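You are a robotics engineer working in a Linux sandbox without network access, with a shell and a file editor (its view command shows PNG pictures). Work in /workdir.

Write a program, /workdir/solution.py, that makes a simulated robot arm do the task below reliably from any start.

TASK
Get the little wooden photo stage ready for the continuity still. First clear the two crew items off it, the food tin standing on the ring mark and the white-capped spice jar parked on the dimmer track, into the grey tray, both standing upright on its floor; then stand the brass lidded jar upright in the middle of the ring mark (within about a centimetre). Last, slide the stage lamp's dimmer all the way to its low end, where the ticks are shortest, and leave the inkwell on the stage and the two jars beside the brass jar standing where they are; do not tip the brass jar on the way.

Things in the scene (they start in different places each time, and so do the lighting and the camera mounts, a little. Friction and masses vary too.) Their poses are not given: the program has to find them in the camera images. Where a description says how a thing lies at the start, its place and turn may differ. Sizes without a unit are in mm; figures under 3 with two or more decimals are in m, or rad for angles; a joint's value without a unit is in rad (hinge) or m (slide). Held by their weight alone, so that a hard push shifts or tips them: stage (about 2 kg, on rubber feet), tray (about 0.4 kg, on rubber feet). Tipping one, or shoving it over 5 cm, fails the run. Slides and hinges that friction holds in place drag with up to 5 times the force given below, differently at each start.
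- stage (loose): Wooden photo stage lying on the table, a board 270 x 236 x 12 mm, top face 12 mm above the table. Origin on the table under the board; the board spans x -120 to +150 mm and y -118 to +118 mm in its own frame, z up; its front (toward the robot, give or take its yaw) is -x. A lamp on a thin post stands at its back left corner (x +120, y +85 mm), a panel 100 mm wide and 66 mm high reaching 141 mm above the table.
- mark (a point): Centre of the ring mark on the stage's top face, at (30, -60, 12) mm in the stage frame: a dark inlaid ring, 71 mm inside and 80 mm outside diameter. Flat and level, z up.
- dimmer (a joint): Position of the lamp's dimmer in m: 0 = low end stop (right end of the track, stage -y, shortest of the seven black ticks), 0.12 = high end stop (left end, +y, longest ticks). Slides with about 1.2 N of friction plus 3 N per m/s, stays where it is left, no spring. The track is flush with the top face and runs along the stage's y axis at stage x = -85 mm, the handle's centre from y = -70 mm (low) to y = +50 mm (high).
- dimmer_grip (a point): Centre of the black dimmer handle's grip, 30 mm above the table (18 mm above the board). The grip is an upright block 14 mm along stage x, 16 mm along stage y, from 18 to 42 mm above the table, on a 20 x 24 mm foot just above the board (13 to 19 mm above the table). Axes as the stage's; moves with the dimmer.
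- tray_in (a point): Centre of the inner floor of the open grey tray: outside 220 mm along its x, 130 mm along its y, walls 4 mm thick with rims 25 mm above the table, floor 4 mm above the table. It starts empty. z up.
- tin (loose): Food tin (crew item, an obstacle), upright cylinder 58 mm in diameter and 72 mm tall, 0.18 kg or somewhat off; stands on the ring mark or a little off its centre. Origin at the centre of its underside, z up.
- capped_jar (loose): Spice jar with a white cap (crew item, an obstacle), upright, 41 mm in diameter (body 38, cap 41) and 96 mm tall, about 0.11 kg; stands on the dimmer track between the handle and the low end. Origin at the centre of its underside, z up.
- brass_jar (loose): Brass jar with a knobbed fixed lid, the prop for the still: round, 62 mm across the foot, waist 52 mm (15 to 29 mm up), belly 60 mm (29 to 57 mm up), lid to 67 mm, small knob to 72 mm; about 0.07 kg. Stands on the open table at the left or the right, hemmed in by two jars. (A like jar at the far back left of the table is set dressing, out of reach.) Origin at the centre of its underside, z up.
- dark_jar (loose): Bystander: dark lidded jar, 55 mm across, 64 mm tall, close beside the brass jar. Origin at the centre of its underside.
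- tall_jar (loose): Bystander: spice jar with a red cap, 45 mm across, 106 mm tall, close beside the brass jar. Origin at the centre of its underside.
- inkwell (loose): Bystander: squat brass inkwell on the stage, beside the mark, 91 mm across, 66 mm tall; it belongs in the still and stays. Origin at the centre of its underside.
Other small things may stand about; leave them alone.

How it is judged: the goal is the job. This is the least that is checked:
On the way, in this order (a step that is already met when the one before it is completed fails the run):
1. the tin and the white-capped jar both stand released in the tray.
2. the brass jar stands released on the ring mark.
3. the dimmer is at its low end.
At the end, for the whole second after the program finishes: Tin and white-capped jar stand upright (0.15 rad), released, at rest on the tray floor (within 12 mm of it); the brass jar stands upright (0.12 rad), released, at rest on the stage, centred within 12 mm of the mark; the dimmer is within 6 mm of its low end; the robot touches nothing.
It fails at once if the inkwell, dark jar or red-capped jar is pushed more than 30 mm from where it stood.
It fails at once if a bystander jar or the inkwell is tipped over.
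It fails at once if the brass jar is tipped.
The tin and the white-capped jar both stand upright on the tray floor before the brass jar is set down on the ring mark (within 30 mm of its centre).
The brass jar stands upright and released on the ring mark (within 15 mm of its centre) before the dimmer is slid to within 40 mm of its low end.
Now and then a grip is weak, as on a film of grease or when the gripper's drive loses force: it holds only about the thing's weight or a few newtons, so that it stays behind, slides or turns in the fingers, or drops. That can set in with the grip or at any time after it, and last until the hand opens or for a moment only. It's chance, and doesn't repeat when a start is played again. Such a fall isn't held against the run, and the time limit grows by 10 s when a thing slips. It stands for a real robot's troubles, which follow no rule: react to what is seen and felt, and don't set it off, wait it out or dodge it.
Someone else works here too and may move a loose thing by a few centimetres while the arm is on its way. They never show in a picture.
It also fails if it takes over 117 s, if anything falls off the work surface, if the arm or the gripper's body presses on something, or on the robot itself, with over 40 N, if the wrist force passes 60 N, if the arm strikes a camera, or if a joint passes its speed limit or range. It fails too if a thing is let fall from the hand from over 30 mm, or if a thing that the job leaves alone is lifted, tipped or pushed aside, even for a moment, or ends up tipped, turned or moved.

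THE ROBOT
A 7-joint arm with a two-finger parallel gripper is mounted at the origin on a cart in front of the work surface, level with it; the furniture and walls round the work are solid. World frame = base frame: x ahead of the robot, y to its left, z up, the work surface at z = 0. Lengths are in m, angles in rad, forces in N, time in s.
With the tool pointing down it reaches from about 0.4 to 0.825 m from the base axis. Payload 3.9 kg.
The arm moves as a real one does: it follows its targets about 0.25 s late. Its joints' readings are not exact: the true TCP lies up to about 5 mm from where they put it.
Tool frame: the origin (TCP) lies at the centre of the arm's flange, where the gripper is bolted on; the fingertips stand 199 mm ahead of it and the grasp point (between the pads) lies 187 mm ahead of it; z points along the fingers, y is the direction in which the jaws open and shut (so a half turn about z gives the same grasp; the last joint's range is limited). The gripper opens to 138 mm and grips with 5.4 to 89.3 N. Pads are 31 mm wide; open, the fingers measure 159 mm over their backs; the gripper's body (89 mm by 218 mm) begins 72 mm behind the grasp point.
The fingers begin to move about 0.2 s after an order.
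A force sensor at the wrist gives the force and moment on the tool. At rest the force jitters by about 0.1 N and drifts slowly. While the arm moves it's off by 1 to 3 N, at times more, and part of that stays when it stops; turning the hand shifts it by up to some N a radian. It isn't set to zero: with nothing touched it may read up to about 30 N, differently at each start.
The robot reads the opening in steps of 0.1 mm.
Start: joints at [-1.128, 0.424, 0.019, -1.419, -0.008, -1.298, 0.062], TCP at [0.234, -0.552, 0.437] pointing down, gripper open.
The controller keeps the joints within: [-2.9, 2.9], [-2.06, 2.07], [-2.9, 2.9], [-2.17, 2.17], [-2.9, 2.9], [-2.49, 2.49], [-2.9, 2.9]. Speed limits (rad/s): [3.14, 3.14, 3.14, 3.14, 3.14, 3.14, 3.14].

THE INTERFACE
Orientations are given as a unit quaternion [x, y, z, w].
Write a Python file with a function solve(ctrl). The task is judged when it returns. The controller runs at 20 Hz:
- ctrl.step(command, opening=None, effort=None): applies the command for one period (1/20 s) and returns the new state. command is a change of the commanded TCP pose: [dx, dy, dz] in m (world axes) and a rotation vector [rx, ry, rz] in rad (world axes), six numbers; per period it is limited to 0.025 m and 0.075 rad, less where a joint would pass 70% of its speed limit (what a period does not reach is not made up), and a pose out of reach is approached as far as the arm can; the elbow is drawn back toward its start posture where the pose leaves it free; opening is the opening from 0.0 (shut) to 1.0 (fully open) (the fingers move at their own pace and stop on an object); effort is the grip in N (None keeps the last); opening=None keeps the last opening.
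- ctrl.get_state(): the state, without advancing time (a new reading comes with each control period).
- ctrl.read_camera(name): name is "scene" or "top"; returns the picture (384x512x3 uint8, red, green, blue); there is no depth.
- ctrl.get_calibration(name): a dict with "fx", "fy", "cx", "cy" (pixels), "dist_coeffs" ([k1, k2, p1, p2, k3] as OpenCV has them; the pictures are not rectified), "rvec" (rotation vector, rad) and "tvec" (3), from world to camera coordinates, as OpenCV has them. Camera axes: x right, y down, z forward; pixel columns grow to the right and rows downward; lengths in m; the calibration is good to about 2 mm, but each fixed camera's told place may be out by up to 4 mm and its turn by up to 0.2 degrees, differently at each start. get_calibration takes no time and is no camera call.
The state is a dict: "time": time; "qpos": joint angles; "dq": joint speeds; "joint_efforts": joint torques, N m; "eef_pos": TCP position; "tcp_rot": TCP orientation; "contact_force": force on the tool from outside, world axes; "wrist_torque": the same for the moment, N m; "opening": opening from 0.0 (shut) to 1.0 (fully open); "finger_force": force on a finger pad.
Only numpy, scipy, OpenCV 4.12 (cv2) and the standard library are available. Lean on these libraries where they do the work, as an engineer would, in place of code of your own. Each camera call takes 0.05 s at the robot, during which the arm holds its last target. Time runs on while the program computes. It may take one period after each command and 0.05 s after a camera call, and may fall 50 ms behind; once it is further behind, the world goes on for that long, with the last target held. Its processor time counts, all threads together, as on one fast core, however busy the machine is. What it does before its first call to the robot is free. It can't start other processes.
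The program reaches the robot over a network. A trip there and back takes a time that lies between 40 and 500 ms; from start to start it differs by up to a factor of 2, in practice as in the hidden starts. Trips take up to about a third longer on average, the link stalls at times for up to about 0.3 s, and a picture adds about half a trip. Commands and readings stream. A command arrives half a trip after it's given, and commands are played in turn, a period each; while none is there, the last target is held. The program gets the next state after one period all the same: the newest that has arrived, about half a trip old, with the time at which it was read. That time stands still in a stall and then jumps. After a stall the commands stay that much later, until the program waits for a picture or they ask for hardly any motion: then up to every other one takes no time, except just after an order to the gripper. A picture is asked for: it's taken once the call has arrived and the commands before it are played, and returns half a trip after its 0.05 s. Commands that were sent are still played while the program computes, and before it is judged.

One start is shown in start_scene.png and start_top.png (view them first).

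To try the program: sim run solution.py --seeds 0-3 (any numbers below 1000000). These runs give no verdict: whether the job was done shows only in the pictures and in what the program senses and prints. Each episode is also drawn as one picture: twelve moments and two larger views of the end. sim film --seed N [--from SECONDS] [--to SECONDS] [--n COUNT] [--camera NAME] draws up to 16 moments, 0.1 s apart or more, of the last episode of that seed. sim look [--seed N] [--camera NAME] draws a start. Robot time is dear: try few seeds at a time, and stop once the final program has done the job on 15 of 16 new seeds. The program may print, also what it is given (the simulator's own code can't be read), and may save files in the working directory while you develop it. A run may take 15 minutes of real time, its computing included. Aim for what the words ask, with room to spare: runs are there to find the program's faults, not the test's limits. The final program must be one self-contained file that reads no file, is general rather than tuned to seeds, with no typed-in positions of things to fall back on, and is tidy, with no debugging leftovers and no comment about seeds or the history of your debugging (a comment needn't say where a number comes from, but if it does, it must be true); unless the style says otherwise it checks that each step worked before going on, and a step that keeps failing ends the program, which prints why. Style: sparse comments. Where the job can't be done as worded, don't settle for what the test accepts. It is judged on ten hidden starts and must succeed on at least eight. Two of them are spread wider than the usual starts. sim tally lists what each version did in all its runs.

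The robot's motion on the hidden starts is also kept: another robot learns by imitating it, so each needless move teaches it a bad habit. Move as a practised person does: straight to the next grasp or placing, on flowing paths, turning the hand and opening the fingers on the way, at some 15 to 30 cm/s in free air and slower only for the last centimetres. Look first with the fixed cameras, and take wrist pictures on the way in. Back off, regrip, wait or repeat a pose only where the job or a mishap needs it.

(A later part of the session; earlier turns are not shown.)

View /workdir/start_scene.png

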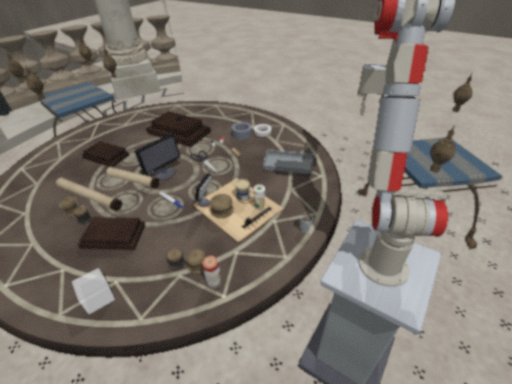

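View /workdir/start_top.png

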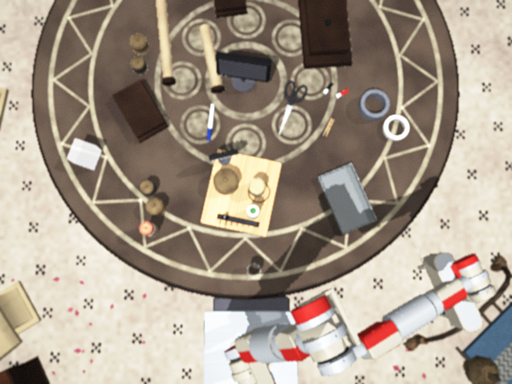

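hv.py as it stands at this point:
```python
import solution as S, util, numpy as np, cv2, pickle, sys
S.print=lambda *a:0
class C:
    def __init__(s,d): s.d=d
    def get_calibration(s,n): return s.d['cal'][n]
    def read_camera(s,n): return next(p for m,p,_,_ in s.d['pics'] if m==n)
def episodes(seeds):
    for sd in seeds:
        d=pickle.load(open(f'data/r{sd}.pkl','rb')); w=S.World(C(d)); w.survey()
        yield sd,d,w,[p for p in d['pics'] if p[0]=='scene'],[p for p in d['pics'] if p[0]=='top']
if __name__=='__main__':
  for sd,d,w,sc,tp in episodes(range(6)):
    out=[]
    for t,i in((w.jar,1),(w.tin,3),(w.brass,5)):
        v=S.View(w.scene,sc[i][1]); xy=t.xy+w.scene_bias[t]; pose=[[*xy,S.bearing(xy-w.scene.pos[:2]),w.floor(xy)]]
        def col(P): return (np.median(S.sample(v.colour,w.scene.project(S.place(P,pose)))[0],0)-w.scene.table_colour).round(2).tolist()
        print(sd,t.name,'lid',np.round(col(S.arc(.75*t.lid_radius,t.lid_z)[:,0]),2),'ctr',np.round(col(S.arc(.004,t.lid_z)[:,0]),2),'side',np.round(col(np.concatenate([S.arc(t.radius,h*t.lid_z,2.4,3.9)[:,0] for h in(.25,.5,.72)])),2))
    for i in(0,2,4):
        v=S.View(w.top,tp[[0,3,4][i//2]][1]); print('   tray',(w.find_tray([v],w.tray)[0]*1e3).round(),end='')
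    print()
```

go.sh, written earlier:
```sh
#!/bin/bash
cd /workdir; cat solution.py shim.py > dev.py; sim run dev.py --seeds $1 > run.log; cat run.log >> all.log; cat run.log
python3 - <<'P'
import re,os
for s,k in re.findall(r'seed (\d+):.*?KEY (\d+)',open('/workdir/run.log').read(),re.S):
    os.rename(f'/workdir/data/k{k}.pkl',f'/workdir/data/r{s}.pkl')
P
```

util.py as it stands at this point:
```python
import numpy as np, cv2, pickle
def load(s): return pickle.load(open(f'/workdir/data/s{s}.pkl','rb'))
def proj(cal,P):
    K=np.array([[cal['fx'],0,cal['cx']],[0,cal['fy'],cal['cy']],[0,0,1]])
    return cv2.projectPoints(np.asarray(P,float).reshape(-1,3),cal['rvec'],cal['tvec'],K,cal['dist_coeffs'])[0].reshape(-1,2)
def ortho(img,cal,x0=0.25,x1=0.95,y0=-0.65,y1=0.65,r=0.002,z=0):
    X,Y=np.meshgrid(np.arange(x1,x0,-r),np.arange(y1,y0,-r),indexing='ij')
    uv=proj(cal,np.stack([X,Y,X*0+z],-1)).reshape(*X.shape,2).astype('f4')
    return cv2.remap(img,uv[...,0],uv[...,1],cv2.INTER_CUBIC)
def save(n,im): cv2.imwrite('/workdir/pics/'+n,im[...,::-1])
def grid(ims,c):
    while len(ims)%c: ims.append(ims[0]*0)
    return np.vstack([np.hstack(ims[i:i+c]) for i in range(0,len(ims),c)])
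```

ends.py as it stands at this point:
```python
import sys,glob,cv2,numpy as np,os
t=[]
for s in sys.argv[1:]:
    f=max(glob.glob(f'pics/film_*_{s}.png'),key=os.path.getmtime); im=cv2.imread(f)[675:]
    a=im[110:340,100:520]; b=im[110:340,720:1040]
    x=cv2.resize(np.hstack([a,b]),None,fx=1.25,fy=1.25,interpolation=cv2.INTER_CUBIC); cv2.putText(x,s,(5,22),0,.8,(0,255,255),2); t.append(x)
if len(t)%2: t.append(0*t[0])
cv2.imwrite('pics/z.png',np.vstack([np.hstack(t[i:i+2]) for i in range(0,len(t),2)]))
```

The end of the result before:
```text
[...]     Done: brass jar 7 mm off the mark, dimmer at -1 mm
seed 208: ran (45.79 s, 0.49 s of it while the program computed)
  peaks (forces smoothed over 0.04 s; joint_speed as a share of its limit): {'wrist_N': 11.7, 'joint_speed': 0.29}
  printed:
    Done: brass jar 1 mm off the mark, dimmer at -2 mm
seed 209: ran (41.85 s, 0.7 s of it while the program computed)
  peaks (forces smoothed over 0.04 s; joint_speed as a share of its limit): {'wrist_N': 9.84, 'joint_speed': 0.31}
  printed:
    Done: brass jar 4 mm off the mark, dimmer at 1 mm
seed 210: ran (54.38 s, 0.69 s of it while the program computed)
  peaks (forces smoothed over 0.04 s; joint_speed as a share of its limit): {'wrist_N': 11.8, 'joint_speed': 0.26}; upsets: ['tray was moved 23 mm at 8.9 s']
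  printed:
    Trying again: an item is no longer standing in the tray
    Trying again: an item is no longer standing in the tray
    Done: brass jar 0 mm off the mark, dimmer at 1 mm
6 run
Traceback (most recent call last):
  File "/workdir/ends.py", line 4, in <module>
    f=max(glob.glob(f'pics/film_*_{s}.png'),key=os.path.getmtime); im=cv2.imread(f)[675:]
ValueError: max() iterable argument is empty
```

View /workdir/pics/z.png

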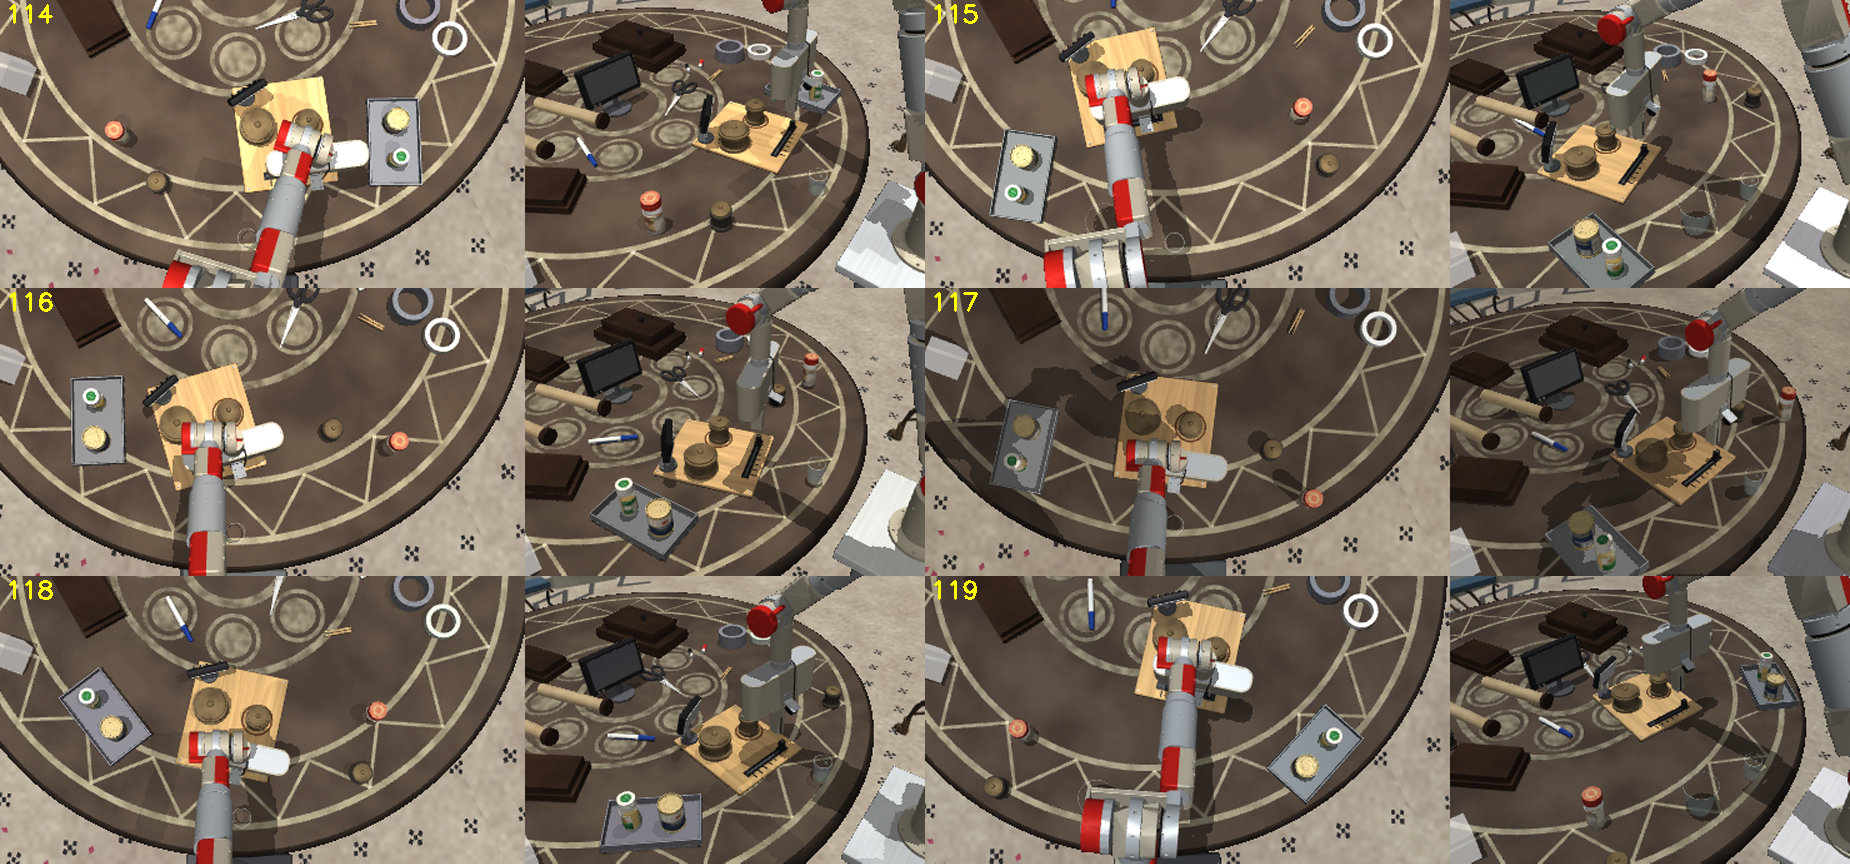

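```bash
cd /workdir && cat grab.py off.py sheet.py; ls data | head -60 | tr '\n' ' '; ls pics/film_9[1-9]*
```

```bash
cd /workdir && cp solution.py v7.py && cat >> shim.py <<'EOF'

def _wrap(cls,name,fmt):
    f=getattr(cls,name)
    def g(s,*a,**k):
        msg=fmt(s,a,None); r=f(s,*a,**k); print('  ',name,msg,'->',fmt(s,a,r)); return r
    setattr(cls,name,g)
_wrap(World,'follow',lambda s,a,r:(a[0].name,a[1].name,a[0].xy.round(4).tolist(),r,round(float(s.find(a[0],[a[1]],a[0].xy+s.bias(a[0],a[1]),.003,.003)[1]),2)))
_wrap(World,'follow_support',lambda s,a,r:(a[0],a[1].name,getattr(s,a[0]).round(4).tolist()))
_wrap(World,'sight_hand',lambda s,a,r:np.round(s.sightings[-1:],4).tolist())
EOF
./go.sh 207,210
```

```text
import numpy as np, pickle
def solve(ctrl):
    d={'state':ctrl.get_state()}
    for n in ('scene','top'):
        d[n+'_cal']=ctrl.get_calibration(n)
        d[n]=[ctrl.read_camera(n) for _ in range(2)]
    key='%05d'%(abs(d['scene_cal']['tvec'][0]*1e7)%1e5)
    pickle.dump(d,open('/workdir/data/k%s.pkl'%key,'wb'))
    print('KEY',key,ctrl.get_state()['time'])
import solution as S, util, numpy as np, time, cv2, sys
class C:
    def __init__(s,d): s.d=d
    def get_calibration(s,n): return s.d[n+'_cal']
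    def read_camera(s,n): return s.d[n][0]
if __name__=='__main__':
  import pickle; res=pickle.load(open('data/res.pkl','rb')); cv2.setNumThreads(1)
  for s in range(20):
    out=[]; S.print=lambda *a: out.append(a[-1])
    w=S.World(C(util.load(s))); t=time.time(); w.survey(); r=res[s]
    print(s,round(time.time()-t,2),out,[round(np.linalg.norm(t.xy-r[k][:2])*1e3) for t,k in zip(w.things,'cap tin brass dark red ink'.split())],w.tray.round(2),[(w.scene_bias[t]*1e3).round().tolist() for t in w.things[:3]])
import pickle,sys,numpy as np,cv2,util
ims=[]
for sd in sys.argv[2:]:
  d=pickle.load(open(f'data/r{sd}.pkl','rb'))
  for n,p,s,i in d['pics'][2:]:
    if n!=sys.argv[1]: continue
    c=util.proj(d['cal'][n],s['eef_pos']-[0,0,.22 if n=='scene' else 0])[0]
    im=cv2.resize(cv2.getRectSubPix(p,(100,100),tuple(map(float,c))),(270,270),interpolation=cv2.INTER_CUBIC)
    if n=='scene': im=cv2.convertScaleAbs(im,alpha=1.4)
    cv2.putText(im,'%s %.1f'%(sd,s['time']),(3,15),0,.5,(0,255,0)); ims.append(im)
util.save('z.png',util.grid(ims,7))
he.pkl probe.pkl r0.pkl r1.pkl r10.pkl r103.pkl r11.pkl r110.pkl r112.pkl r12.pkl r13.pkl r14.pkl r15.pkl r16.pkl r17.pkl r2.pkl r3.pkl r4.pkl r5.pkl r6.pkl r7.pkl r8.pkl r9.pkl r900.pkl r901.pkl r905.pkl r906.pkl res.pkl s0.pkl s1.pkl s10.pkl s11.pkl s12.pkl s13.pkl s14.pkl s15.pkl s16.pkl s17.pkl s18.pkl s19.pkl s2.pkl s3.pkl s4.pkl s5.pkl s6.pkl s7.pkl s8.pkl s9.pkl st0.npy st1.npy st10.npy st11.npy st12.npy st13.npy st14.npy st15.npy st16.npy st17.npy st18.npy st19.npy pics/film_96_206.png
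pics/film_96_207.png
pics/film_96_208.png
pics/film_96_209.png
pics/film_96_210.png
```

```text
seed 207: ran (60.06 s, 1.22 s of it while the program computed)
  peaks (forces smoothed over 0.04 s; joint_speed as a share of its limit): {'wrist_N': 13.47, 'joint_speed': 0.33}; upsets: ['tray was moved 16 mm at 8.3 s']
  printed:
    KEY 26962
    0.9    sight_hand [] -> [[0.2369, -0.5497, 0.004, 0.0038, 0.0008]]
    4.1    sight_hand [[0.2369, -0.5497, 0.004, 0.0038, 0.0008]] -> [[0.5122, -0.1481, 0.0018, 0.0056, 0.0009]]
    4.1    follow_support ('stage', 'scene', [0.5756, -0.0694, 0.0533]) -> ('stage', 'scene', [0.5756, -0.0694, 0.0533])
    4.1    follow ('white-capped jar', 'scene', [0.5116, -0.1495], None, 1.04) -> ('white-capped jar', 'scene', [0.5116, -0.1495], True, 1.04)
    4.1    follow ('tin', 'scene', [0.5941, -0.1084], None, 1.11) -> ('tin', 'scene', [0.5941, -0.1084], True, 1.11)
    6.1    sight_hand [[0.5122, -0.1481, 0.0018, 0.0056, 0.0009]] -> [[0.5139, -0.1444, 0.0024, 0.0058, 0.001]]
    6.2    follow_support ('tray', 'top', [0.6109, 0.3247, -0.3333]) -> ('tray', 'top', [0.6109, 0.3247, -0.3417])
    9.7    follow_support ('tray', 'scene', [0.6109, 0.3247, -0.3417]) -> ('tray', 'scene', [0.6272, 0.327, -0.325])
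    15.2    follow_support ('stage', 'scene', [0.5756, -0.0694, 0.0533]) -> ('stage', 'scene', [0.5756, -0.0694, 0.0533])
    15.2    follow ('tin', 'scene', [0.5941, -0.1084], None, 1.11) -> ('tin', 'scene', [0.5941, -0.1084], True, 1.11)
    15.2    follow ('inkwell', 'scene', [0.6036, -0.0012], None, 1.05) -> ('inkwell', 'scene', [0.6036, -0.0012], True, 1.05)
    17.0    sight_hand [[0.5139, -0.1444, 0.0024, 0.0058, 0.001]] -> [[0.5965, -0.1023, 0.0022, 0.0042, 0.0013]]
    17.2    follow_support ('tray', 'top', [0.6272, 0.327, -0.325]) -> ('tray', 'top', [0.628, 0.3262, -0.3417])
    17.2    follow ('white-capped jar', 'top', [0.5837, 0.342], None, 1.39) -> ('white-capped jar', 'top', [0.5815, 0.3437], np.True_, 1.39)
    18.8 Trying again: the tin slipped out of the fingers
    20.0    follow_support ('stage', 'scene', [0.5756, -0.0694, 0.0533]) -> ('stage', 'scene', [0.5756, -0.0694, 0.0533])
    20.0    follow ('tin', 'scene', [0.5827, -0.1066], None, 1.13) -> ('tin', 'scene', [0.5827, -0.1066], True, 1.13)
    20.0    follow ('inkwell', 'scene', [0.6036, -0.0012], None, 1.07) -> ('inkwell', 'scene', [0.6036, -0.0012], True, 1.07)
    21.7    sight_hand [[0.5965, -0.1023, 0.0022, 0.0042, 0.0013]] -> [[0.5851, -0.1019, 0.002, 0.0051, 0.0012]]
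    21.9    follow_support ('tray', 'top', [0.628, 0.3262, -0.3417]) -> ('tray', 'top', [0.628, 0.3262, -0.3417])
    21.9    follow ('white-capped jar', 'top', [0.5815, 0.3437], None, 1.39) -> ('white-capped jar', 'top', [0.5815, 0.3437], np.True_, 1.39)
    25.6    follow_support ('tray', 'scene', [0.628, 0.3262, -0.3417]) -> ('tray', 'scene', [0.628, 0.3262, -0.3417])
    31.6    follow ('brass jar', 'scene', [0.4742, -0.343], None, 0.73) -> ('brass jar', 'scene', [0.4742, -0.343], True, 0.73)
    31.6    follow ('dark jar', 'scene', [0.4607, -0.268], None, 0.99) -> ('dark jar', 'scene', [0.4607, -0.268], True, 0.99)
    33.6    sight_hand [[0.5851, -0.1019, 0.002, 0.0051, 0.0012]] -> [[0.4777, -0.3382, 0.0031, 0.0062, 0.0009]]
    33.8    follow_support ('tray', 'top', [0.628, 0.3262, -0.3417]) -> ('tray', 'top', [0.628, 0.3262, -0.3417])
    33.8    follow ('white-capped jar', 'top', [0.5815, 0.3437], None, 1.4) -> ('white-capped jar', 'top', [0.5815, 0.3437], np.True_, 1.4)
    33.8    follow ('tin', 'top', [0.6704, 0.3111], None, 1.17) -> ('tin', 'top', [0.6695, 0.3089], np.True_, 1.17)
    36.7    follow_support ('stage', 'scene', [0.5756, -0.0694, 0.0533]) -> ('stage', 'scene', [0.5756, -0.0694, 0.0533])
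    41.4    follow_support ('stage', 'top', [0.5756, -0.0694, 0.0533]) -> ('stage', 'top', [0.5756, -0.07, 0.0533])
    41.4    follow_support ('tray', 'top', [0.628, 0.3262, -0.3417]) -> ('tray', 'top', [0.628, 0.3262, -0.3417])
    41.4    follow ('white-capped jar', 'top', [0.5815, 0.3437], None, 1.39) -> ('white-capped jar', 'top', [0.5815, 0.3437], np.True_, 1.39)
    41.4    follow ('tin', 'top', [0.6695, 0.3089], None, 1.19) -> ('tin', 'top', [0.6695, 0.3089], np.True_, 1.19)
    41.4    follow ('brass jar', 'top', [0.6087, -0.1283], None, 1.08) -> ('brass jar', 'top', [0.6043, -0.1168], np.True_, 1.12)
    41.4 Trying again: the brass jar is not in its place
    43.6    follow_support ('stage', 'scene', [0.5756, -0.07, 0.0533]) -> ('stage', 'scene', [0.5756, -0.07, 0.0533])
    43.6    follow ('brass jar', 'scene', [0.6043, -0.1168], None, 0.96) -> ('brass jar', 'scene', [0.6043, -0.1168], True, 0.96)
    43.6    follow ('inkwell', 'scene', [0.6036, -0.0018], None, 1.14) -> ('inkwell', 'scene', [0.6036, -0.0018], True, 1.14)
    45.4    sight_hand [[0.4777, -0.3382, 0.0031, 0.0062, 0.0009]] -> [[0.6067, -0.1114, 0.0033, 0.0049, 0.0009]]
    45.6    follow_support ('tray', 'top', [0.628, 0.3262, -0.3417]) -> ('tray', 'top', [0.628, 0.3262, -0.3417])
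    45.6    follow ('white-capped jar', 'top', [0.5815, 0.3437], None, 1.39) -> ('white-capped jar', 'top', [0.5815, 0.3437], np.True_, 1.39)
    45.6    follow ('tin', 'top', [0.6695, 0.3089], None, 1.2) -> ('tin', 'top', [0.6695, 0.3098], np.True_, 1.2)
    47.3    follow_support ('stage', 'scene', [0.5756, -0.07, 0.0533]) -> ('stage', 'scene', [0.5756, -0.07, 0.0533])
    51.5    follow_support ('stage', 'top', [0.5756, -0.07, 0.0533]) -> ('stage', 'top', [0.575, -0.0706, 0.0644])
    51.5    follow_support ('tray', 'top', [0.628, 0.3262, -0.3417]) -> ('tray', 'top', [0.628, 0.3262, -0.3417])
    51.5    follow ('white-capped jar', 'top', [0.5815, 0.3437], None, 1.39) -> ('white-capped jar', 'top', [0.5815, 0.3437], np.True_, 1.39)
    51.5    follow ('tin', 'top', [0.6695, 0.3098], None, 1.19) -> ('tin', 'top', [0.6695, 0.3089], np.True_, 1.19)
    51.6    follow ('brass jar', 'top', [0.6088, -0.1285], None, 1.2) -> ('brass jar', 'top', [0.6035, -0.1325], np.True_, 1.2)
    55.9    follow_support ('stage', 'top', [0.575, -0.0706, 0.0644]) -> ('stage', 'top', [0.575, -0.0689, 0.0533])
    55.9    follow_support ('tray', 'top', [0.628, 0.3262, -0.3417]) -> ('tray', 'top', [0.628, 0.3262, -0.3417])
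    55.9    follow ('white-capped jar', 'top', [0.5815, 0.3437], None, 1.39) -> ('white-capped jar', 'top', [0.5815, 0.3437], np.True_, 1.39)
    55.9    follow ('tin', 'top', [0.6695, 0.3089], None, 1.19) -> ('tin', 'top', [0.6695, 0.3089], np.True_, 1.19)
    55.9 Done: brass jar 7 mm off the mark, dimmer at -1 mm
    55.9 END
    58.4 CHECK stage [0.  0.6 0. ]
    58.4 CHECK white-capped jar [-49.7   0.9] 1.4
    58.4 CHECK tin [44.6 -1.6] 1.17
    58.4 CHECK brass jar [-5.3 -5. ] 1.21
seed 210: ran (57.69 s, 1.14 s of it while the program computed)
  peaks (forces smoothed over 0.04 s; joint_speed as a share of its limit): {'wrist_N': 25.6, 'joint_speed': 0.26}; upsets: ['tray was moved 23 mm at 9.1 s']
  printed:
    KEY 93037
    1.0    sight_hand [] -> [[0.2369, -0.5497, 0.0036, 0.0089, 0.001]]
    5.0    sight_hand [[0.2369, -0.5497, 0.0036, 0.0089, 0.001]] -> [[0.6157, 0.04, 0.0024, 0.0107, 0.0007]]
    5.1    follow_support ('stage', 'scene', [0.6739, 0.085, 0.08]) -> ('stage', 'scene', [0.6739, 0.085, 0.08])
    5.1    follow ('white-capped jar', 'scene', [0.6146, 0.0351], None, 0.84) -> ('white-capped jar', 'scene', [0.6146, 0.0351], True, 0.84)
    5.1    follow ('tin', 'scene', [0.7092, 0.036], None, 1.0) -> ('tin', 'scene', [0.7092, 0.036], True, 1.0)
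    7.2    sight_hand [[0.6157, 0.04, 0.0024, 0.0107, 0.0007]] -> [[0.6169, 0.0463, 0.0024, 0.0109, 0.0007]]
    7.2    follow_support ('tray', 'top', [0.4086, 0.2717, -0.0583]) -> ('tray', 'top', [0.4086, 0.2717, -0.0667])
    10.3    follow_support ('tray', 'scene', [0.4086, 0.2717, -0.0667]) -> ('tray', 'scene', [0.3891, 0.26, -0.075])
    15.8    follow_support ('stage', 'scene', [0.6739, 0.085, 0.08]) -> ('stage', 'scene', [0.6739, 0.085, 0.08])
    15.8    follow ('tin', 'scene', [0.7092, 0.036], None, 0.85) -> ('tin', 'scene', [0.7092, 0.036], True, 0.85)
    15.8    follow ('inkwell', 'scene', [0.6998, 0.1464], None, 0.95) -> ('inkwell', 'scene', [0.6998, 0.1464], True, 0.95)
    17.7    sight_hand [[0.6169, 0.0463, 0.0024, 0.0109, 0.0007]] -> [[0.7117, 0.0476, 0.0002, 0.0111, 0.0007]]
    17.8    follow_support ('tray', 'top', [0.3891, 0.26, -0.075]) -> ('tray', 'top', [0.3899, 0.26, -0.0583])
    17.8    follow ('white-capped jar', 'top', [0.343, 0.2627], None, 0.42) -> ('white-capped jar', 'top', [0.2999, 0.2859], np.True_, 0.63)
    18.2 Trying again: an item is no longer standing in the tray
    21.5    follow ('white-capped jar', 'scene', [0.2999, 0.2859], None, 0.12) -> ('white-capped jar', 'scene', [0.3465, 0.2583], np.True_, 0.76)
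    23.7    sight_hand [[0.7117, 0.0476, 0.0002, 0.0111, 0.0007]] -> [[0.3476, 0.2688, 0.0, 0.0107, 0.0007]]
    24.3 Trying again: an item is no longer standing in the tray
    27.4    follow_support ('stage', 'scene', [0.6739, 0.085, 0.08]) -> ('stage', 'scene', [0.6739, 0.085, 0.08])
    27.4    follow ('tin', 'scene', [0.7092, 0.036], None, 0.89) -> ('tin', 'scene', [0.7092, 0.036], True, 0.89)
    27.4    follow ('inkwell', 'scene', [0.6998, 0.1464], None, 0.96) -> ('inkwell', 'scene', [0.6998, 0.1464], True, 0.96)
    29.2    sight_hand [[0.3476, 0.2688, 0.0, 0.0107, 0.0007]] -> [[0.7108, 0.0479, 0.0002, 0.0113, 0.0007]]
    29.3    follow_support ('tray', 'top', [0.3899, 0.26, -0.0583]) -> ('tray', 'top', [0.3891, 0.2592, -0.0583])
    29.3    follow ('white-capped jar', 'top', [0.3457, 0.2575], None, 0.62) -> ('white-capped jar', 'top', [0.344, 0.2651], np.True_, 0.62)
    32.5    follow_support ('tray', 'scene', [0.3891, 0.2592, -0.0583]) -> ('tray', 'scene', [0.3891, 0.2592, -0.0583])
    38.1    follow ('brass jar', 'scene', [0.4242, -0.3427], None, 0.69) -> ('brass jar', 'scene', [0.4242, -0.3427], True, 0.69)
    38.1    follow ('dark jar', 'scene', [0.3662, -0.2918], None, 0.9) -> ('dark jar', 'scene', [0.3662, -0.2918], True, 0.9)
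    38.1    follow ('red-capped jar', 'scene', [0.4407, -0.4284], None, 0.59) -> ('red-capped jar', 'scene', [0.4407, -0.4284], True, 0.59)
    40.0    sight_hand [[0.7108, 0.0479, 0.0002, 0.0113, 0.0007]] -> [[0.4272, -0.3318, 0.0013, 0.0093, 0.0007]]
    40.1    follow_support ('tray', 'top', [0.3891, 0.2592, -0.0583]) -> ('tray', 'top', [0.3891, 0.2592, -0.0667])
    40.1    follow ('white-capped jar', 'top', [0.344, 0.2654], None, 1.26) -> ('white-capped jar', 'top', [0.344, 0.2632], np.True_, 1.26)
    40.1    follow ('tin', 'top', [0.439, 0.2559], None, 1.05) -> ('tin', 'top', [0.4386, 0.2563], np.True_, 1.05)
    44.0    follow_support ('stage', 'scene', [0.6739, 0.085, 0.08]) -> ('stage', 'scene', [0.6739, 0.085, 0.08])
    48.6    follow_support ('stage', 'top', [0.6739, 0.085, 0.08]) -> ('stage', 'top', [0.6744, 0.0844, 0.0744])
    48.6    follow ('brass jar', 'top', [0.7088, 0.0268], None, 1.37) -> ('brass jar', 'top', [0.7093, 0.0264], np.True_, 1.37)
    53.3    follow_support ('stage', 'top', [0.6744, 0.0844, 0.0744]) -> ('stage', 'top', [0.6728, 0.0839, 0.08])
    53.3    follow_support ('tray', 'top', [0.3891, 0.2592, -0.0667]) -> ('tray', 'top', [0.3899, 0.2592, -0.0667])
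    53.3    follow ('white-capped jar', 'top', [0.3448, 0.2632], None, 1.25) -> ('white-capped jar', 'top', [0.3439, 0.2632], np.True_, 1.25)
    53.3    follow ('tin', 'top', [0.4393, 0.2563], None, 1.06) -> ('tin', 'top', [0.4389, 0.2563], np.True_, 1.06)
    53.4 Done: brass jar 1 mm off the mark, dimmer at 1 mm
    53.4 END
    55.9 CHECK stage [-1.1 -1.1  0. ]
    55.9 CHECK white-capped jar [-46.1   0.9] 1.26
    55.9 CHECK tin [49.1  0.4] 1.04
    55.9 CHECK brass jar [ 0.8 -1.4] 1.37
seed 207 drawn, picture: /workdir/pics/film_98_207.png
seed 210 drawn, picture: /workdir/pics/film_98_210.png
2 run
```

```bash
cd /workdir && sim run grab.py --seeds 205,300-339 > g.log; python3 - <<'P'
import re,os
for s,k in re.findall(r'seed (\d+):.*?KEY (\d+)',open('/workdir/g.log').read(),re.S):
    os.rename(f'/workdir/data/k{k}.pkl',f'/workdir/data/s{s}.pkl')
P
cat util.py; cat > cr.py <<'EOF'
from hv import *
def crop(cam,pic,xyz,circles=(),half=45,k=4):
    im=cv2.remap(pic,*cam.maps,cv2.INTER_CUBIC); c=cam.project(np.array([xyz]))[0].round()
    o=cv2.resize(cv2.getRectSubPix(im,(2*half,2*half),tuple(map(float,c))),None,fx=k,fy=k,interpolation=cv2.INTER_CUBIC)[...,::-1].copy()
    o=cv2.convertScaleAbs(o,alpha=1.3)
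    for xy,r,z in circles:
        for p in cam.project(S.arc(r,z,centre=np.array(xy))[:,0]): cv2.circle(o,tuple((((p-c)+half)*k).round().astype(int)),1,(0,0,255),-1)
    return o
if __name__=='__main__':
  ims=[]
  for sd,d,w,sc,tp in episodes([207]):
    print([round(p[2]['time'],1) for p in tp],[round(p[2]['time'],1) for p in sc])
    b=w.brass; ims.append(crop(w.top,tp[0][1],(*b.xy,.04),[(b.xy,.0285,.06)])); ims.append(crop(w.scene,sc[0][1],(*b.xy,.04),[(b.xy,.0285,.06)],60,3)); print(b.xy,w.scene_bias[b])
    m=S.to_world(w.stage,S.MARK)
    for p in tp:
        if 41<p[2]['time']<42 or p[2]['time']>51: ims.append(crop(w.top,p[1],(*m,.04),[(m,.0375,.012)]))
    for p in sc:
        if 36<p[2]['time']<48: ims.append(crop(w.scene,p[1],(*m,.05),[(m,.0375,.012)],60,3))
  for sd,d,w,sc,tp in episodes([210]):
    for p in tp:
        if 17<p[2]['time']<18: ims.append(crop(w.top,p[1],(.34,.27,.04),[],90,2))
  while len(ims)%4: ims.append(ims[0]*0)
  cv2.imwrite('pics/z.png',np.vstack([np.hstack(ims[i:i+4]) for i in range(0,len(ims),4)]))
EOF
python3 cr.py
```

View /workdir/pics/z.png

```text
import numpy as np, cv2, pickle
def load(s): return pickle.load(open(f'/workdir/data/s{s}.pkl','rb'))
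def proj(cal,P):
    K=np.array([[cal['fx'],0,cal['cx']],[0,cal['fy'],cal['cy']],[0,0,1]])
    return cv2.projectPoints(np.asarray(P,float).reshape(-1,3),cal['rvec'],cal['tvec'],K,cal['dist_coeffs'])[0].reshape(-1,2)
def ortho(img,cal,x0=0.25,x1=0.95,y0=-0.65,y1=0.65,r=0.002,z=0):
    X,Y=np.meshgrid(np.arange(x1,x0,-r),np.arange(y1,y0,-r),indexing='ij')
    uv=proj(cal,np.stack([X,Y,X*0+z],-1)).reshape(*X.shape,2).astype('f4')
    return cv2.remap(img,uv[...,0],uv[...,1],cv2.INTER_CUBIC)
def save(n,im): cv2.imwrite('/workdir/pics/'+n,im[...,::-1])
def grid(ims,c):
    while len(ims)%c: ims.append(ims[0]*0)
    return np.vstack([np.hstack(ims[i:i+c]) for i in range(0,len(ims),c)])
[0.2, 4.1, 6.1, 17.0, 21.7, 33.6, 41.3, 45.4, 51.4, 55.8, 58.4] [0.5, 3.7, 9.7, 15.2, 18.8, 19.9, 25.6, 31.6, 36.7, 43.6, 47.3, 58.7]
[ 0.47422222 -0.343     ] [-0.00116667  0.0015    ]
```

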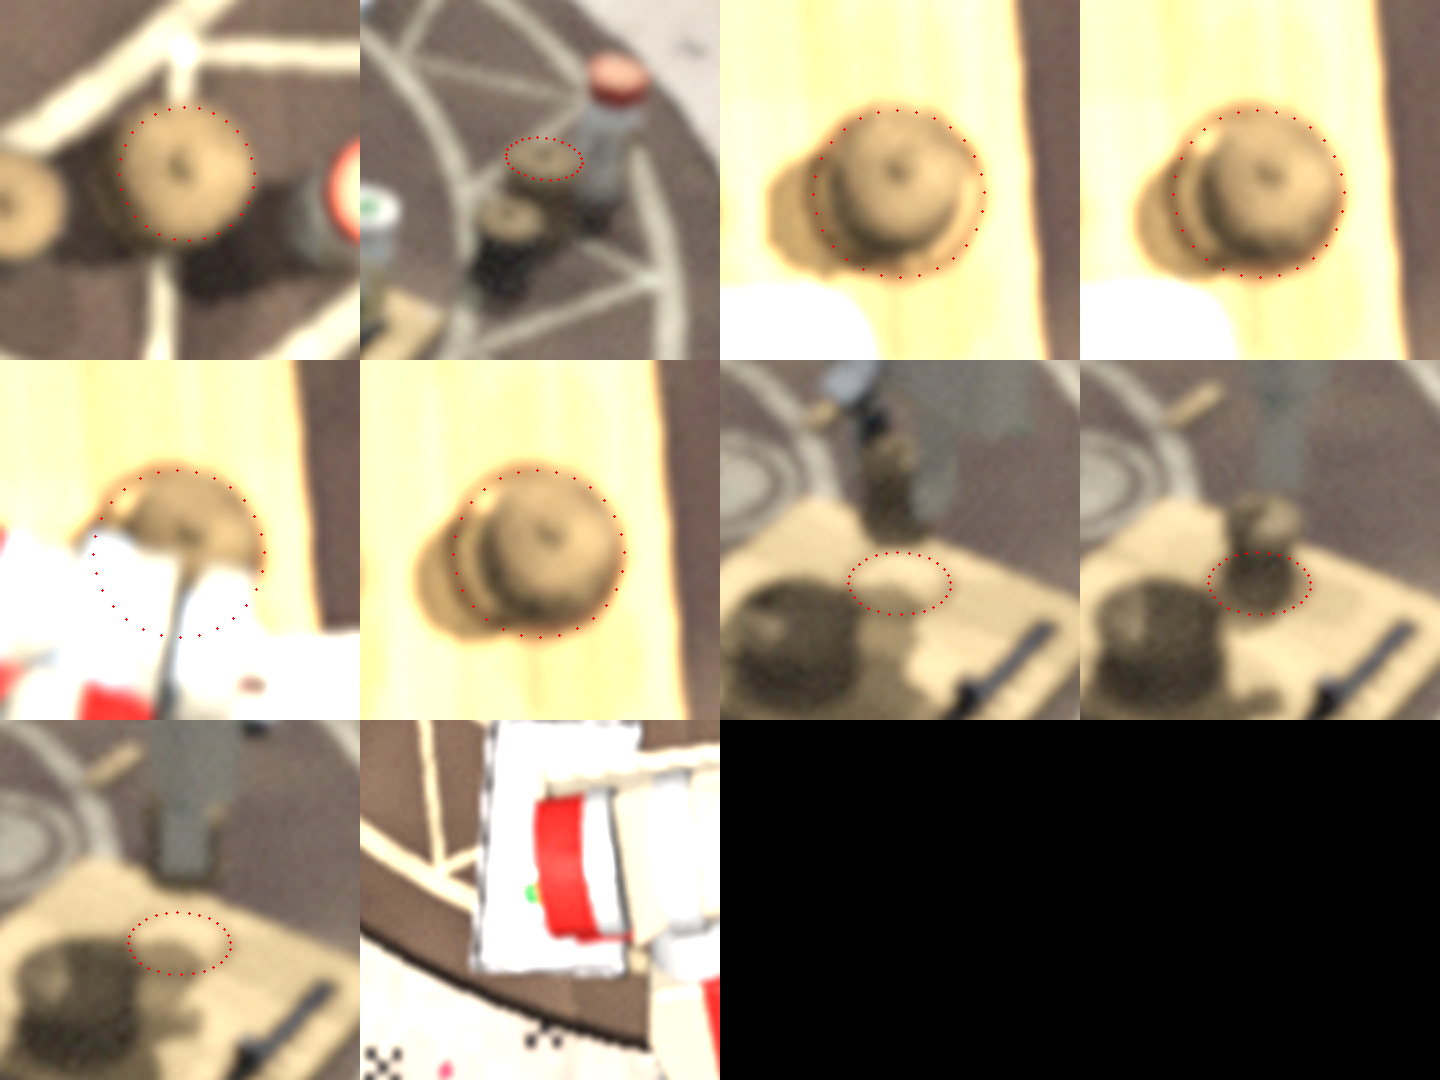

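```bash
cd /workdir && cat > bb.py <<'EOF'
from cr import *
import pickle,os
def cases():
    out=[]
    for sd,d,w,sc,tp in episodes([1,2,3,4,5,6,7,9,11,12,13,14,15,16,17,103,110,112,207,210]):
        m=S.to_world(w.stage,S.MARK)
        ps=[tp[-1]] if sd!=207 else [tp[6],tp[-1]]
        for p in ps:
            v=S.View(w.top,p[1]); st=w.find_stage(v)[0]; m=S.to_world(st,S.MARK)
            out.append((sd,w,v,p[1],m))
    return out
if __name__=='__main__':
    ims=[]
    for sd,w,v,p,m in cases():
        xy,val=w.find(w.brass,[v],m,.03)
        o=crop(w.top,p,(*m,.05),[(xy,.0285,.072),(xy,.001,.082)],32,4); o=cv2.convertScaleAbs(o,alpha=1/1.3)
        cv2.putText(o,'%d %s'%(sd,((xy-m)*1e3).round()),(3,15),0,.5,(255,0,0),2); ims.append(o)
    cv2.imwrite('pics/z.png',util.grid(ims,7))
EOF
python3 bb.py
cat > off2.py <<'EOF'
from off import *
cv2.setNumThreads(1)
for s in [205,*range(300,340),*range(20)]:
    out=[]
    S.require=lambda v,l,n: out.append('%s %.2f%s'%(n[:4],v,'!!' if v<l+.2 and n!='stage' or v<l+.05 else ''))
    w=S.World(C(util.load(s))); w.survey()
    print(s,*out,'tin',(S.to_local(w.stage,w.tin.xy)-S.MARK).__mul__(1e3).round(),'jar',(S.to_local(w.stage,w.jar.xy)*1e3).round(),'sc',[round(float(w.scene_score[t]),2) for t in w.things[:3]],round(np.linalg.norm(w.brass.xy-w.dark.xy)*1e3),round(np.linalg.norm(w.brass.xy-w.red.xy)*1e3))
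EOF
python3 off2.py
```

View /workdir/pics/z.png

```text
205 stag 0.40 tray 0.87 whit 1.07 inkw 1.34 tin 0.22!! red- 1.22 bras 0.94 dark 1.17 tin [-31. -14.] jar [-77. -42.] sc [0.85, 0.76, 0.58] 78 85
300 stag 0.34 tray 0.76 whit 1.08 inkw 1.18 tin 0.95 red- 1.16 bras 0.91 dark 1.05 tin [70. -1.] jar [-77. -79.] sc [1.05, 1.12, 0.24] 76 77
301 stag 0.41 tray 0.90 whit 1.06 inkw 1.38 tin 1.08 red- 1.14 bras 1.18 dark 1.27 tin [30.  0.] jar [-78. -77.] sc [1.04, 1.03, 0.69] 77 80
302 stag 0.39 tray 0.86 whit 1.14 inkw 1.26 tin 0.92 red- 0.95 bras 1.11 dark 1.33 tin [-21. -10.] jar [-81. -25.] sc [0.75, 1.01, 0.91] 71 86
303 stag 0.43 tray 0.90 whit 1.22 inkw 1.27 tin 1.00 red- 1.08 bras 1.20 dark 1.36 tin [57. 21.] jar [-25.  -9.] sc [1.11, 1.07, 0.99] 72 85
304 stag 0.37 tray 0.90 whit 1.06 inkw 1.06 tin 0.96 red- 1.15 bras 0.99 dark 1.23 tin [24. 21.] jar [-64. -79.] sc [1.08, 0.99, 0.92] 70 78
305 stag 0.38 tray 0.83 whit 1.12 inkw 1.42 tin 1.05 red- 1.18 bras 1.32 dark 1.43 tin [43. 11.] jar [-59. -24.] sc [1.09, 1.19, 0.05] 71 76
306 stag 0.38 tray 0.77 whit 1.11 inkw 1.20 tin 1.02 red- 1.16 bras 1.05 dark 1.35 tin [28. -5.] jar [-48. -10.] sc [1.14, 1.13, 0.83] 69 82
307 stag 0.39 tray 0.72 whit 1.18 inkw 1.16 tin 0.35!! red- 1.11 bras 0.86 dark 1.16 tin [-17.  -8.] jar [-69. -45.] sc [0.96, 0.96, 0.56] 74 87
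308 stag 0.40 tray 0.91 whit 1.13 inkw 1.35 tin 1.21 red- 0.93 bras 1.07 dark 1.33 tin [ 4. -2.] jar [-53. -14.] sc [1.01, 0.94, 0.62] 74 81
309 stag 0.43 tray 0.85 whit 1.26 inkw 1.42 tin 1.08 red- 0.99 bras 1.08 dark 1.32 tin [  5. -10.] jar [-49. -84.] sc [1.21, 1.15, 0.7] 73 85
310 stag 0.42 tray 0.83 whit 1.26 inkw 1.30 tin 1.14 red- 1.25 bras 1.21 dark 1.31 tin [-3. -1.] jar [-60. -21.] sc [1.01, 1.03, 0.72] 73 85
311 stag 0.39 tray 0.71 whit 1.19 inkw 1.28 tin 1.02 red- 1.25 bras 1.10 dark 1.22 tin [-13.  -5.] jar [-76. -81.] sc [1.1, 1.1, 0.85] 71 78
312 stag 0.38 tray 0.91 whit 1.03 inkw 1.39 tin 1.08 red- 0.99 bras 1.14 dark 1.28 tin [35.  8.] jar [-59. -59.] sc [1.1, 1.19, 0.8] 72 87
313 stag 0.40 tray 0.90 whit 1.20 inkw 1.40 tin 1.10 red- 1.15 bras 1.23 dark 1.40 tin [67. 33.] jar [-65. -83.] sc [1.05, 0.96, 0.72] 79 85
314 stag 0.39 tray 0.81 whit 1.10 inkw 1.38 tin 1.06 red- 1.12 bras 1.08 dark 1.30 tin [39. 12.] jar [-77. -38.] sc [1.05, 1.08, 0.86] 76 83
315 stag 0.38 tray 0.86 whit 1.16 inkw 1.30 tin 1.07 red- 1.13 bras 1.01 dark 1.19 tin [25. 13.] jar [-53. -17.] sc [0.94, 1.01, 0.77] 73 78
316 stag 0.41 tray 0.84 whit 1.17 inkw 1.23 tin 1.05 red- 1.06 bras 1.05 dark 1.23 tin [ 3. -2.] jar [-58. -35.] sc [1.04, 1.08, 0.65] 75 82
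317 stag 0.37 tray 0.80 whit 1.07 inkw 1.26 tin 1.05 red- 0.95 bras 0.96 dark 1.19 tin [-22.  18.] jar [-63. -75.] sc [0.95, 1.07, 0.78] 75 83
318 stag 0.33 tray 0.86 whit 1.01 inkw 1.18 tin 0.85 red- 1.08 bras 1.08 dark 1.28 tin [38. 25.] jar [-52. -35.] sc [1.02, 1.09, 0.83] 74 90
319 stag 0.39 tray 0.87 whit 1.32 inkw 1.25 tin 1.13 red- 0.97 bras 1.22 dark 1.33 tin [22. 20.] jar [-48. -26.] sc [1.09, 1.1, 0.96] 72 81
320 stag 0.39 tray 0.84 whit 1.25 inkw 1.36 tin 1.10 red- 1.07 bras 1.06 dark 1.32 tin [58. 25.] jar [-69. -54.] sc [1.05, 1.04, 0.8] 71 86
321 stag 0.39 tray 0.87 whit 1.27 inkw 1.42 tin 1.18 red- 1.22 bras 1.18 dark 1.22 tin [-23.  -8.] jar [-75. -74.] sc [1.15, 1.13, 0.81] 73 84
322 stag 0.35 tray 0.81 whit 1.10 inkw 1.21 tin 0.99 red- 1.01 bras 0.98 dark 1.14 tin [35. 20.] jar [-86. -28.] sc [0.87, 1.05, 0.66] 75 84
323 stag 0.41 tray 0.88 whit 1.25 inkw 1.20 tin 1.00 red- 1.03 bras 1.14 dark 1.31 tin [-17.  -3.] jar [-64. -44.] sc [1.04, 1.13, 0.71] 74 79
324 stag 0.40 tray 0.86 whit 1.20 inkw 1.33 tin 1.13 red- 1.08 bras 1.13 dark 1.35 tin [-20. -17.] jar [-73. -50.] sc [0.92, 1.04, 0.83] 77 78
325 stag 0.39 tray 0.89 whit 1.11 inkw 1.08 tin 1.02 red- 1.27 bras 1.05 dark 1.30 tin [62.  8.] jar [-69. -30.] sc [0.96, 1.03, 0.63] 75 81
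326 stag 0.43 tray 0.83 whit 1.22 inkw 1.43 tin 1.31 red- 1.21 bras 1.20 dark 1.43 tin [-11.   2.] jar [-52. -46.] sc [1.13, 1.17, 0.83] 79 90
327 stag 0.21!! tray 0.87 whit 1.25 inkw 1.27 tin 1.17 red- 1.32 bras 1.18 dark 1.36 tin [65. 16.] jar [-17. -19.] sc [1.11, 1.14, 0.76] 78 82
328 stag 0.41 tray 0.94 whit 1.27 inkw 1.43 tin 1.21 red- 1.06 bras 1.20 dark 1.31 tin [38.  2.] jar [-42. -73.] sc [1.13, 1.07, 0.79] 74 85
329 stag 0.37 tray 0.92 whit 1.11 inkw 1.20 tin 1.12 red- 1.21 bras 0.98 dark 0.90 tin [-7. 22.] jar [-60. -19.] sc [0.98, 0.89, 0.75] 76 81
330 stag 0.40 tray 0.92 whit 1.26 inkw 1.19 tin 1.10 red- 0.94 bras 1.02 dark 1.26 tin [4. 1.] jar [-50. -37.] sc [1.12, 0.95, 0.63] 74 81
331 stag 0.43 tray 0.84 whit 1.14 inkw 1.26 tin 1.11 red- 1.33 bras 1.06 dark 1.26 tin [ 11. -18.] jar [-58. -54.] sc [1.0, 1.11, 0.7] 73 85
332 stag 0.35 tray 0.92 whit 1.20 inkw 1.17 tin 1.10 red- 1.19 bras 1.04 dark 1.21 tin [48. -7.] jar [-68. -73.] sc [1.13, 1.11, 0.7] 73 80
333 stag 0.34 tray 0.88 whit 1.15 inkw 1.00 tin 1.07 red- 1.00 bras 0.88 dark 1.18 tin [-6. 17.] jar [-79. -45.] sc [1.01, 0.94, 0.81] 73 78
334 stag 0.41 tray 0.85 whit 1.14 inkw 1.19 tin 1.13 red- 1.23 bras 1.02 dark 1.19 tin [-19.  17.] jar [-66. -38.] sc [1.05, 1.04, 0.73] 74 80
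335 stag 0.40 tray 0.90 whit 1.21 inkw 1.09 tin 0.97 red- 1.01 bras 0.99 dark 1.23 tin [-30.   2.] jar [-73. -27.] sc [0.82, 0.92, 0.89] 77 81
336 stag 0.39 tray 0.89 whit 1.08 inkw 1.26 tin 1.13 red- 1.14 bras 1.13 dark 1.30 tin [-16. -18.] jar [-64. -56.] sc [1.05, 0.89, 0.71] 73 80
337 stag 0.38 tray 0.81 whit 1.18 inkw 1.35 tin 0.99 red- 1.15 bras 1.00 dark 1.13 tin [-16.  14.] jar [-62. -57.] sc [1.15, 1.13, 0.33] 73 81
338 stag 0.39 tray 0.86 whit 1.16 inkw 1.32 tin 1.10 red- 1.25 bras 1.09 dark 1.30 tin [23.  8.] jar [-55. -46.] sc [1.13, 1.02, 0.82] 73 82
339 stag 0.38 tray 0.77 whit 1.07 inkw 1.38 tin 1.08 red- 0.98 bras 1.03 dark 1.15 tin [-0. 11.] jar [-71. -21.] sc [0.82, 1.09, 0.78] 76 81
0 stag 0.39 tray 0.91 whit 1.23 inkw 1.38 tin 1.15 red- 1.09 bras 1.04 dark 1.26 tin [-7.  9.] jar [-61. -18.] sc [0.94, 0.93, 0.7] 74 82
1 stag 0.42 tray 0.92 whit 1.29 inkw 1.36 tin 1.03 red- 1.11 bras 1.19 dark 1.25 tin [ 9. -1.] jar [-62. -64.] sc [1.07, 1.09, 0.89] 76 83
2 stag 0.39 tray 0.82 whit 1.33 inkw 1.33 tin 1.22 red- 1.13 bras 1.22 dark 1.30 tin [-17.  -1.] jar [-83. -77.] sc [1.13, 0.89, 0.57] 75 83
3 stag 0.40 tray 0.79 whit 1.26 inkw 1.41 tin 1.05 red- 1.02 bras 1.08 dark 1.31 tin [ 6. 11.] jar [-43. -63.] sc [1.17, 1.12, 0.81] 75 84
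4 stag 0.42 tray 0.88 whit 1.20 inkw 1.43 tin 1.16 red- 1.26 bras 1.18 dark 1.43 tin [40.  9.] jar [-47. -20.] sc [1.08, 1.22, 0.81] 74 79
5 stag 0.41 tray 0.88 whit 1.21 inkw 1.33 tin 1.05 red- 1.09 bras 1.05 dark 1.40 tin [-9. 21.] jar [-72. -57.] sc [0.91, 1.06, 0.78] 78 82
6 stag 0.39 tray 0.91 whit 1.05 inkw 1.24 tin 1.05 red- 1.14 bras 1.09 dark 1.40 tin [-8. 20.] jar [-62. -61.] sc [1.05, 1.02, 0.8] 77 82
7 stag 0.41 tray 0.80 whit 1.32 inkw 1.45 tin 1.16 red- 1.13 bras 1.18 dark 1.35 tin [-20.  11.] jar [-63. -56.] sc [1.13, 1.14, 0.03] 75 80
8 stag 0.40 tray 0.89 whit 1.22 inkw 1.41 tin 1.05 red- 1.05 bras 1.06 dark 1.43 tin [67. 42.] jar [-50. -21.] sc [1.05, 0.91, 0.89] 71 86
9 stag 0.42 tray 0.84 whit 1.12 inkw 1.20 tin 0.96 red- 0.96 bras 1.11 dark 1.36 tin [13.  6.] jar [-53. -40.] sc [1.1, 1.0, 0.86] 71 81
10 stag 0.36 tray 0.83 whit 1.15 inkw 1.37 tin 1.01 red- 1.20 bras 1.06 dark 1.29 tin [-22. -15.] jar [-73. -38.] sc [0.92, 0.92, 0.7] 77 78
11 stag 0.42 tray 0.93 whit 1.22 inkw 1.38 tin 1.06 red- 1.08 bras 1.10 dark 1.29 tin [-32.   4.] jar [-76. -72.] sc [0.98, 0.92, 0.68] 74 83
12 stag 0.34 tray 0.79 whit 1.20 inkw 1.25 tin 1.01 red- 1.05 bras 1.12 dark 1.28 tin [-17.  -5.] jar [-55. -28.] sc [1.04, 0.95, 0.59] 70 81
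13 stag 0.33 tray 0.82 whit 1.16 inkw 1.30 tin 1.10 red- 1.00 bras 1.20 dark 1.26 tin [63. 11.] jar [-81. -42.] sc [1.06, 1.07, 0.24] 74 85
14 stag 0.39 tray 0.92 whit 1.30 inkw 1.40 tin 1.20 red- 1.01 bras 1.12 dark 1.21 tin [ 1. -7.] jar [-59. -48.] sc [0.85, 1.09, 0.69] 75 83
15 stag 0.39 tray 0.88 whit 1.14 inkw 1.33 tin 1.08 red- 1.14 bras 0.99 dark 1.30 tin [-2. 14.] jar [-71. -30.] sc [0.97, 1.01, 0.88] 77 85
16 stag 0.42 tray 0.77 whit 1.29 inkw 1.35 tin 1.16 red- 1.04 bras 1.08 dark 1.33 tin [ 10. -12.] jar [-48. -21.] sc [1.04, 0.97, 0.72] 76 79
17 stag 0.37 tray 0.80 whit 1.24 inkw 1.09 tin 0.91 red- 1.14 bras 1.05 dark 1.19 tin [-36.  18.] jar [-83. -41.] sc [0.99, 1.0, 0.84] 79 79
18 stag 0.36 tray 0.75 whit 1.24 inkw 1.38 tin 1.09 red- 1.06 bras 1.10 dark 1.33 tin [16. 11.] jar [-73. -70.] sc [1.12, 1.15, 0.78] 77 79
19 stag 0.39 tray 0.87 whit 1.17 inkw 1.28 tin 1.15 red- 1.18 bras 0.98 dark 1.17 tin [-13.  10.] jar [-66. -37.] sc [1.08, 0.91, 0.83] 77 81
```

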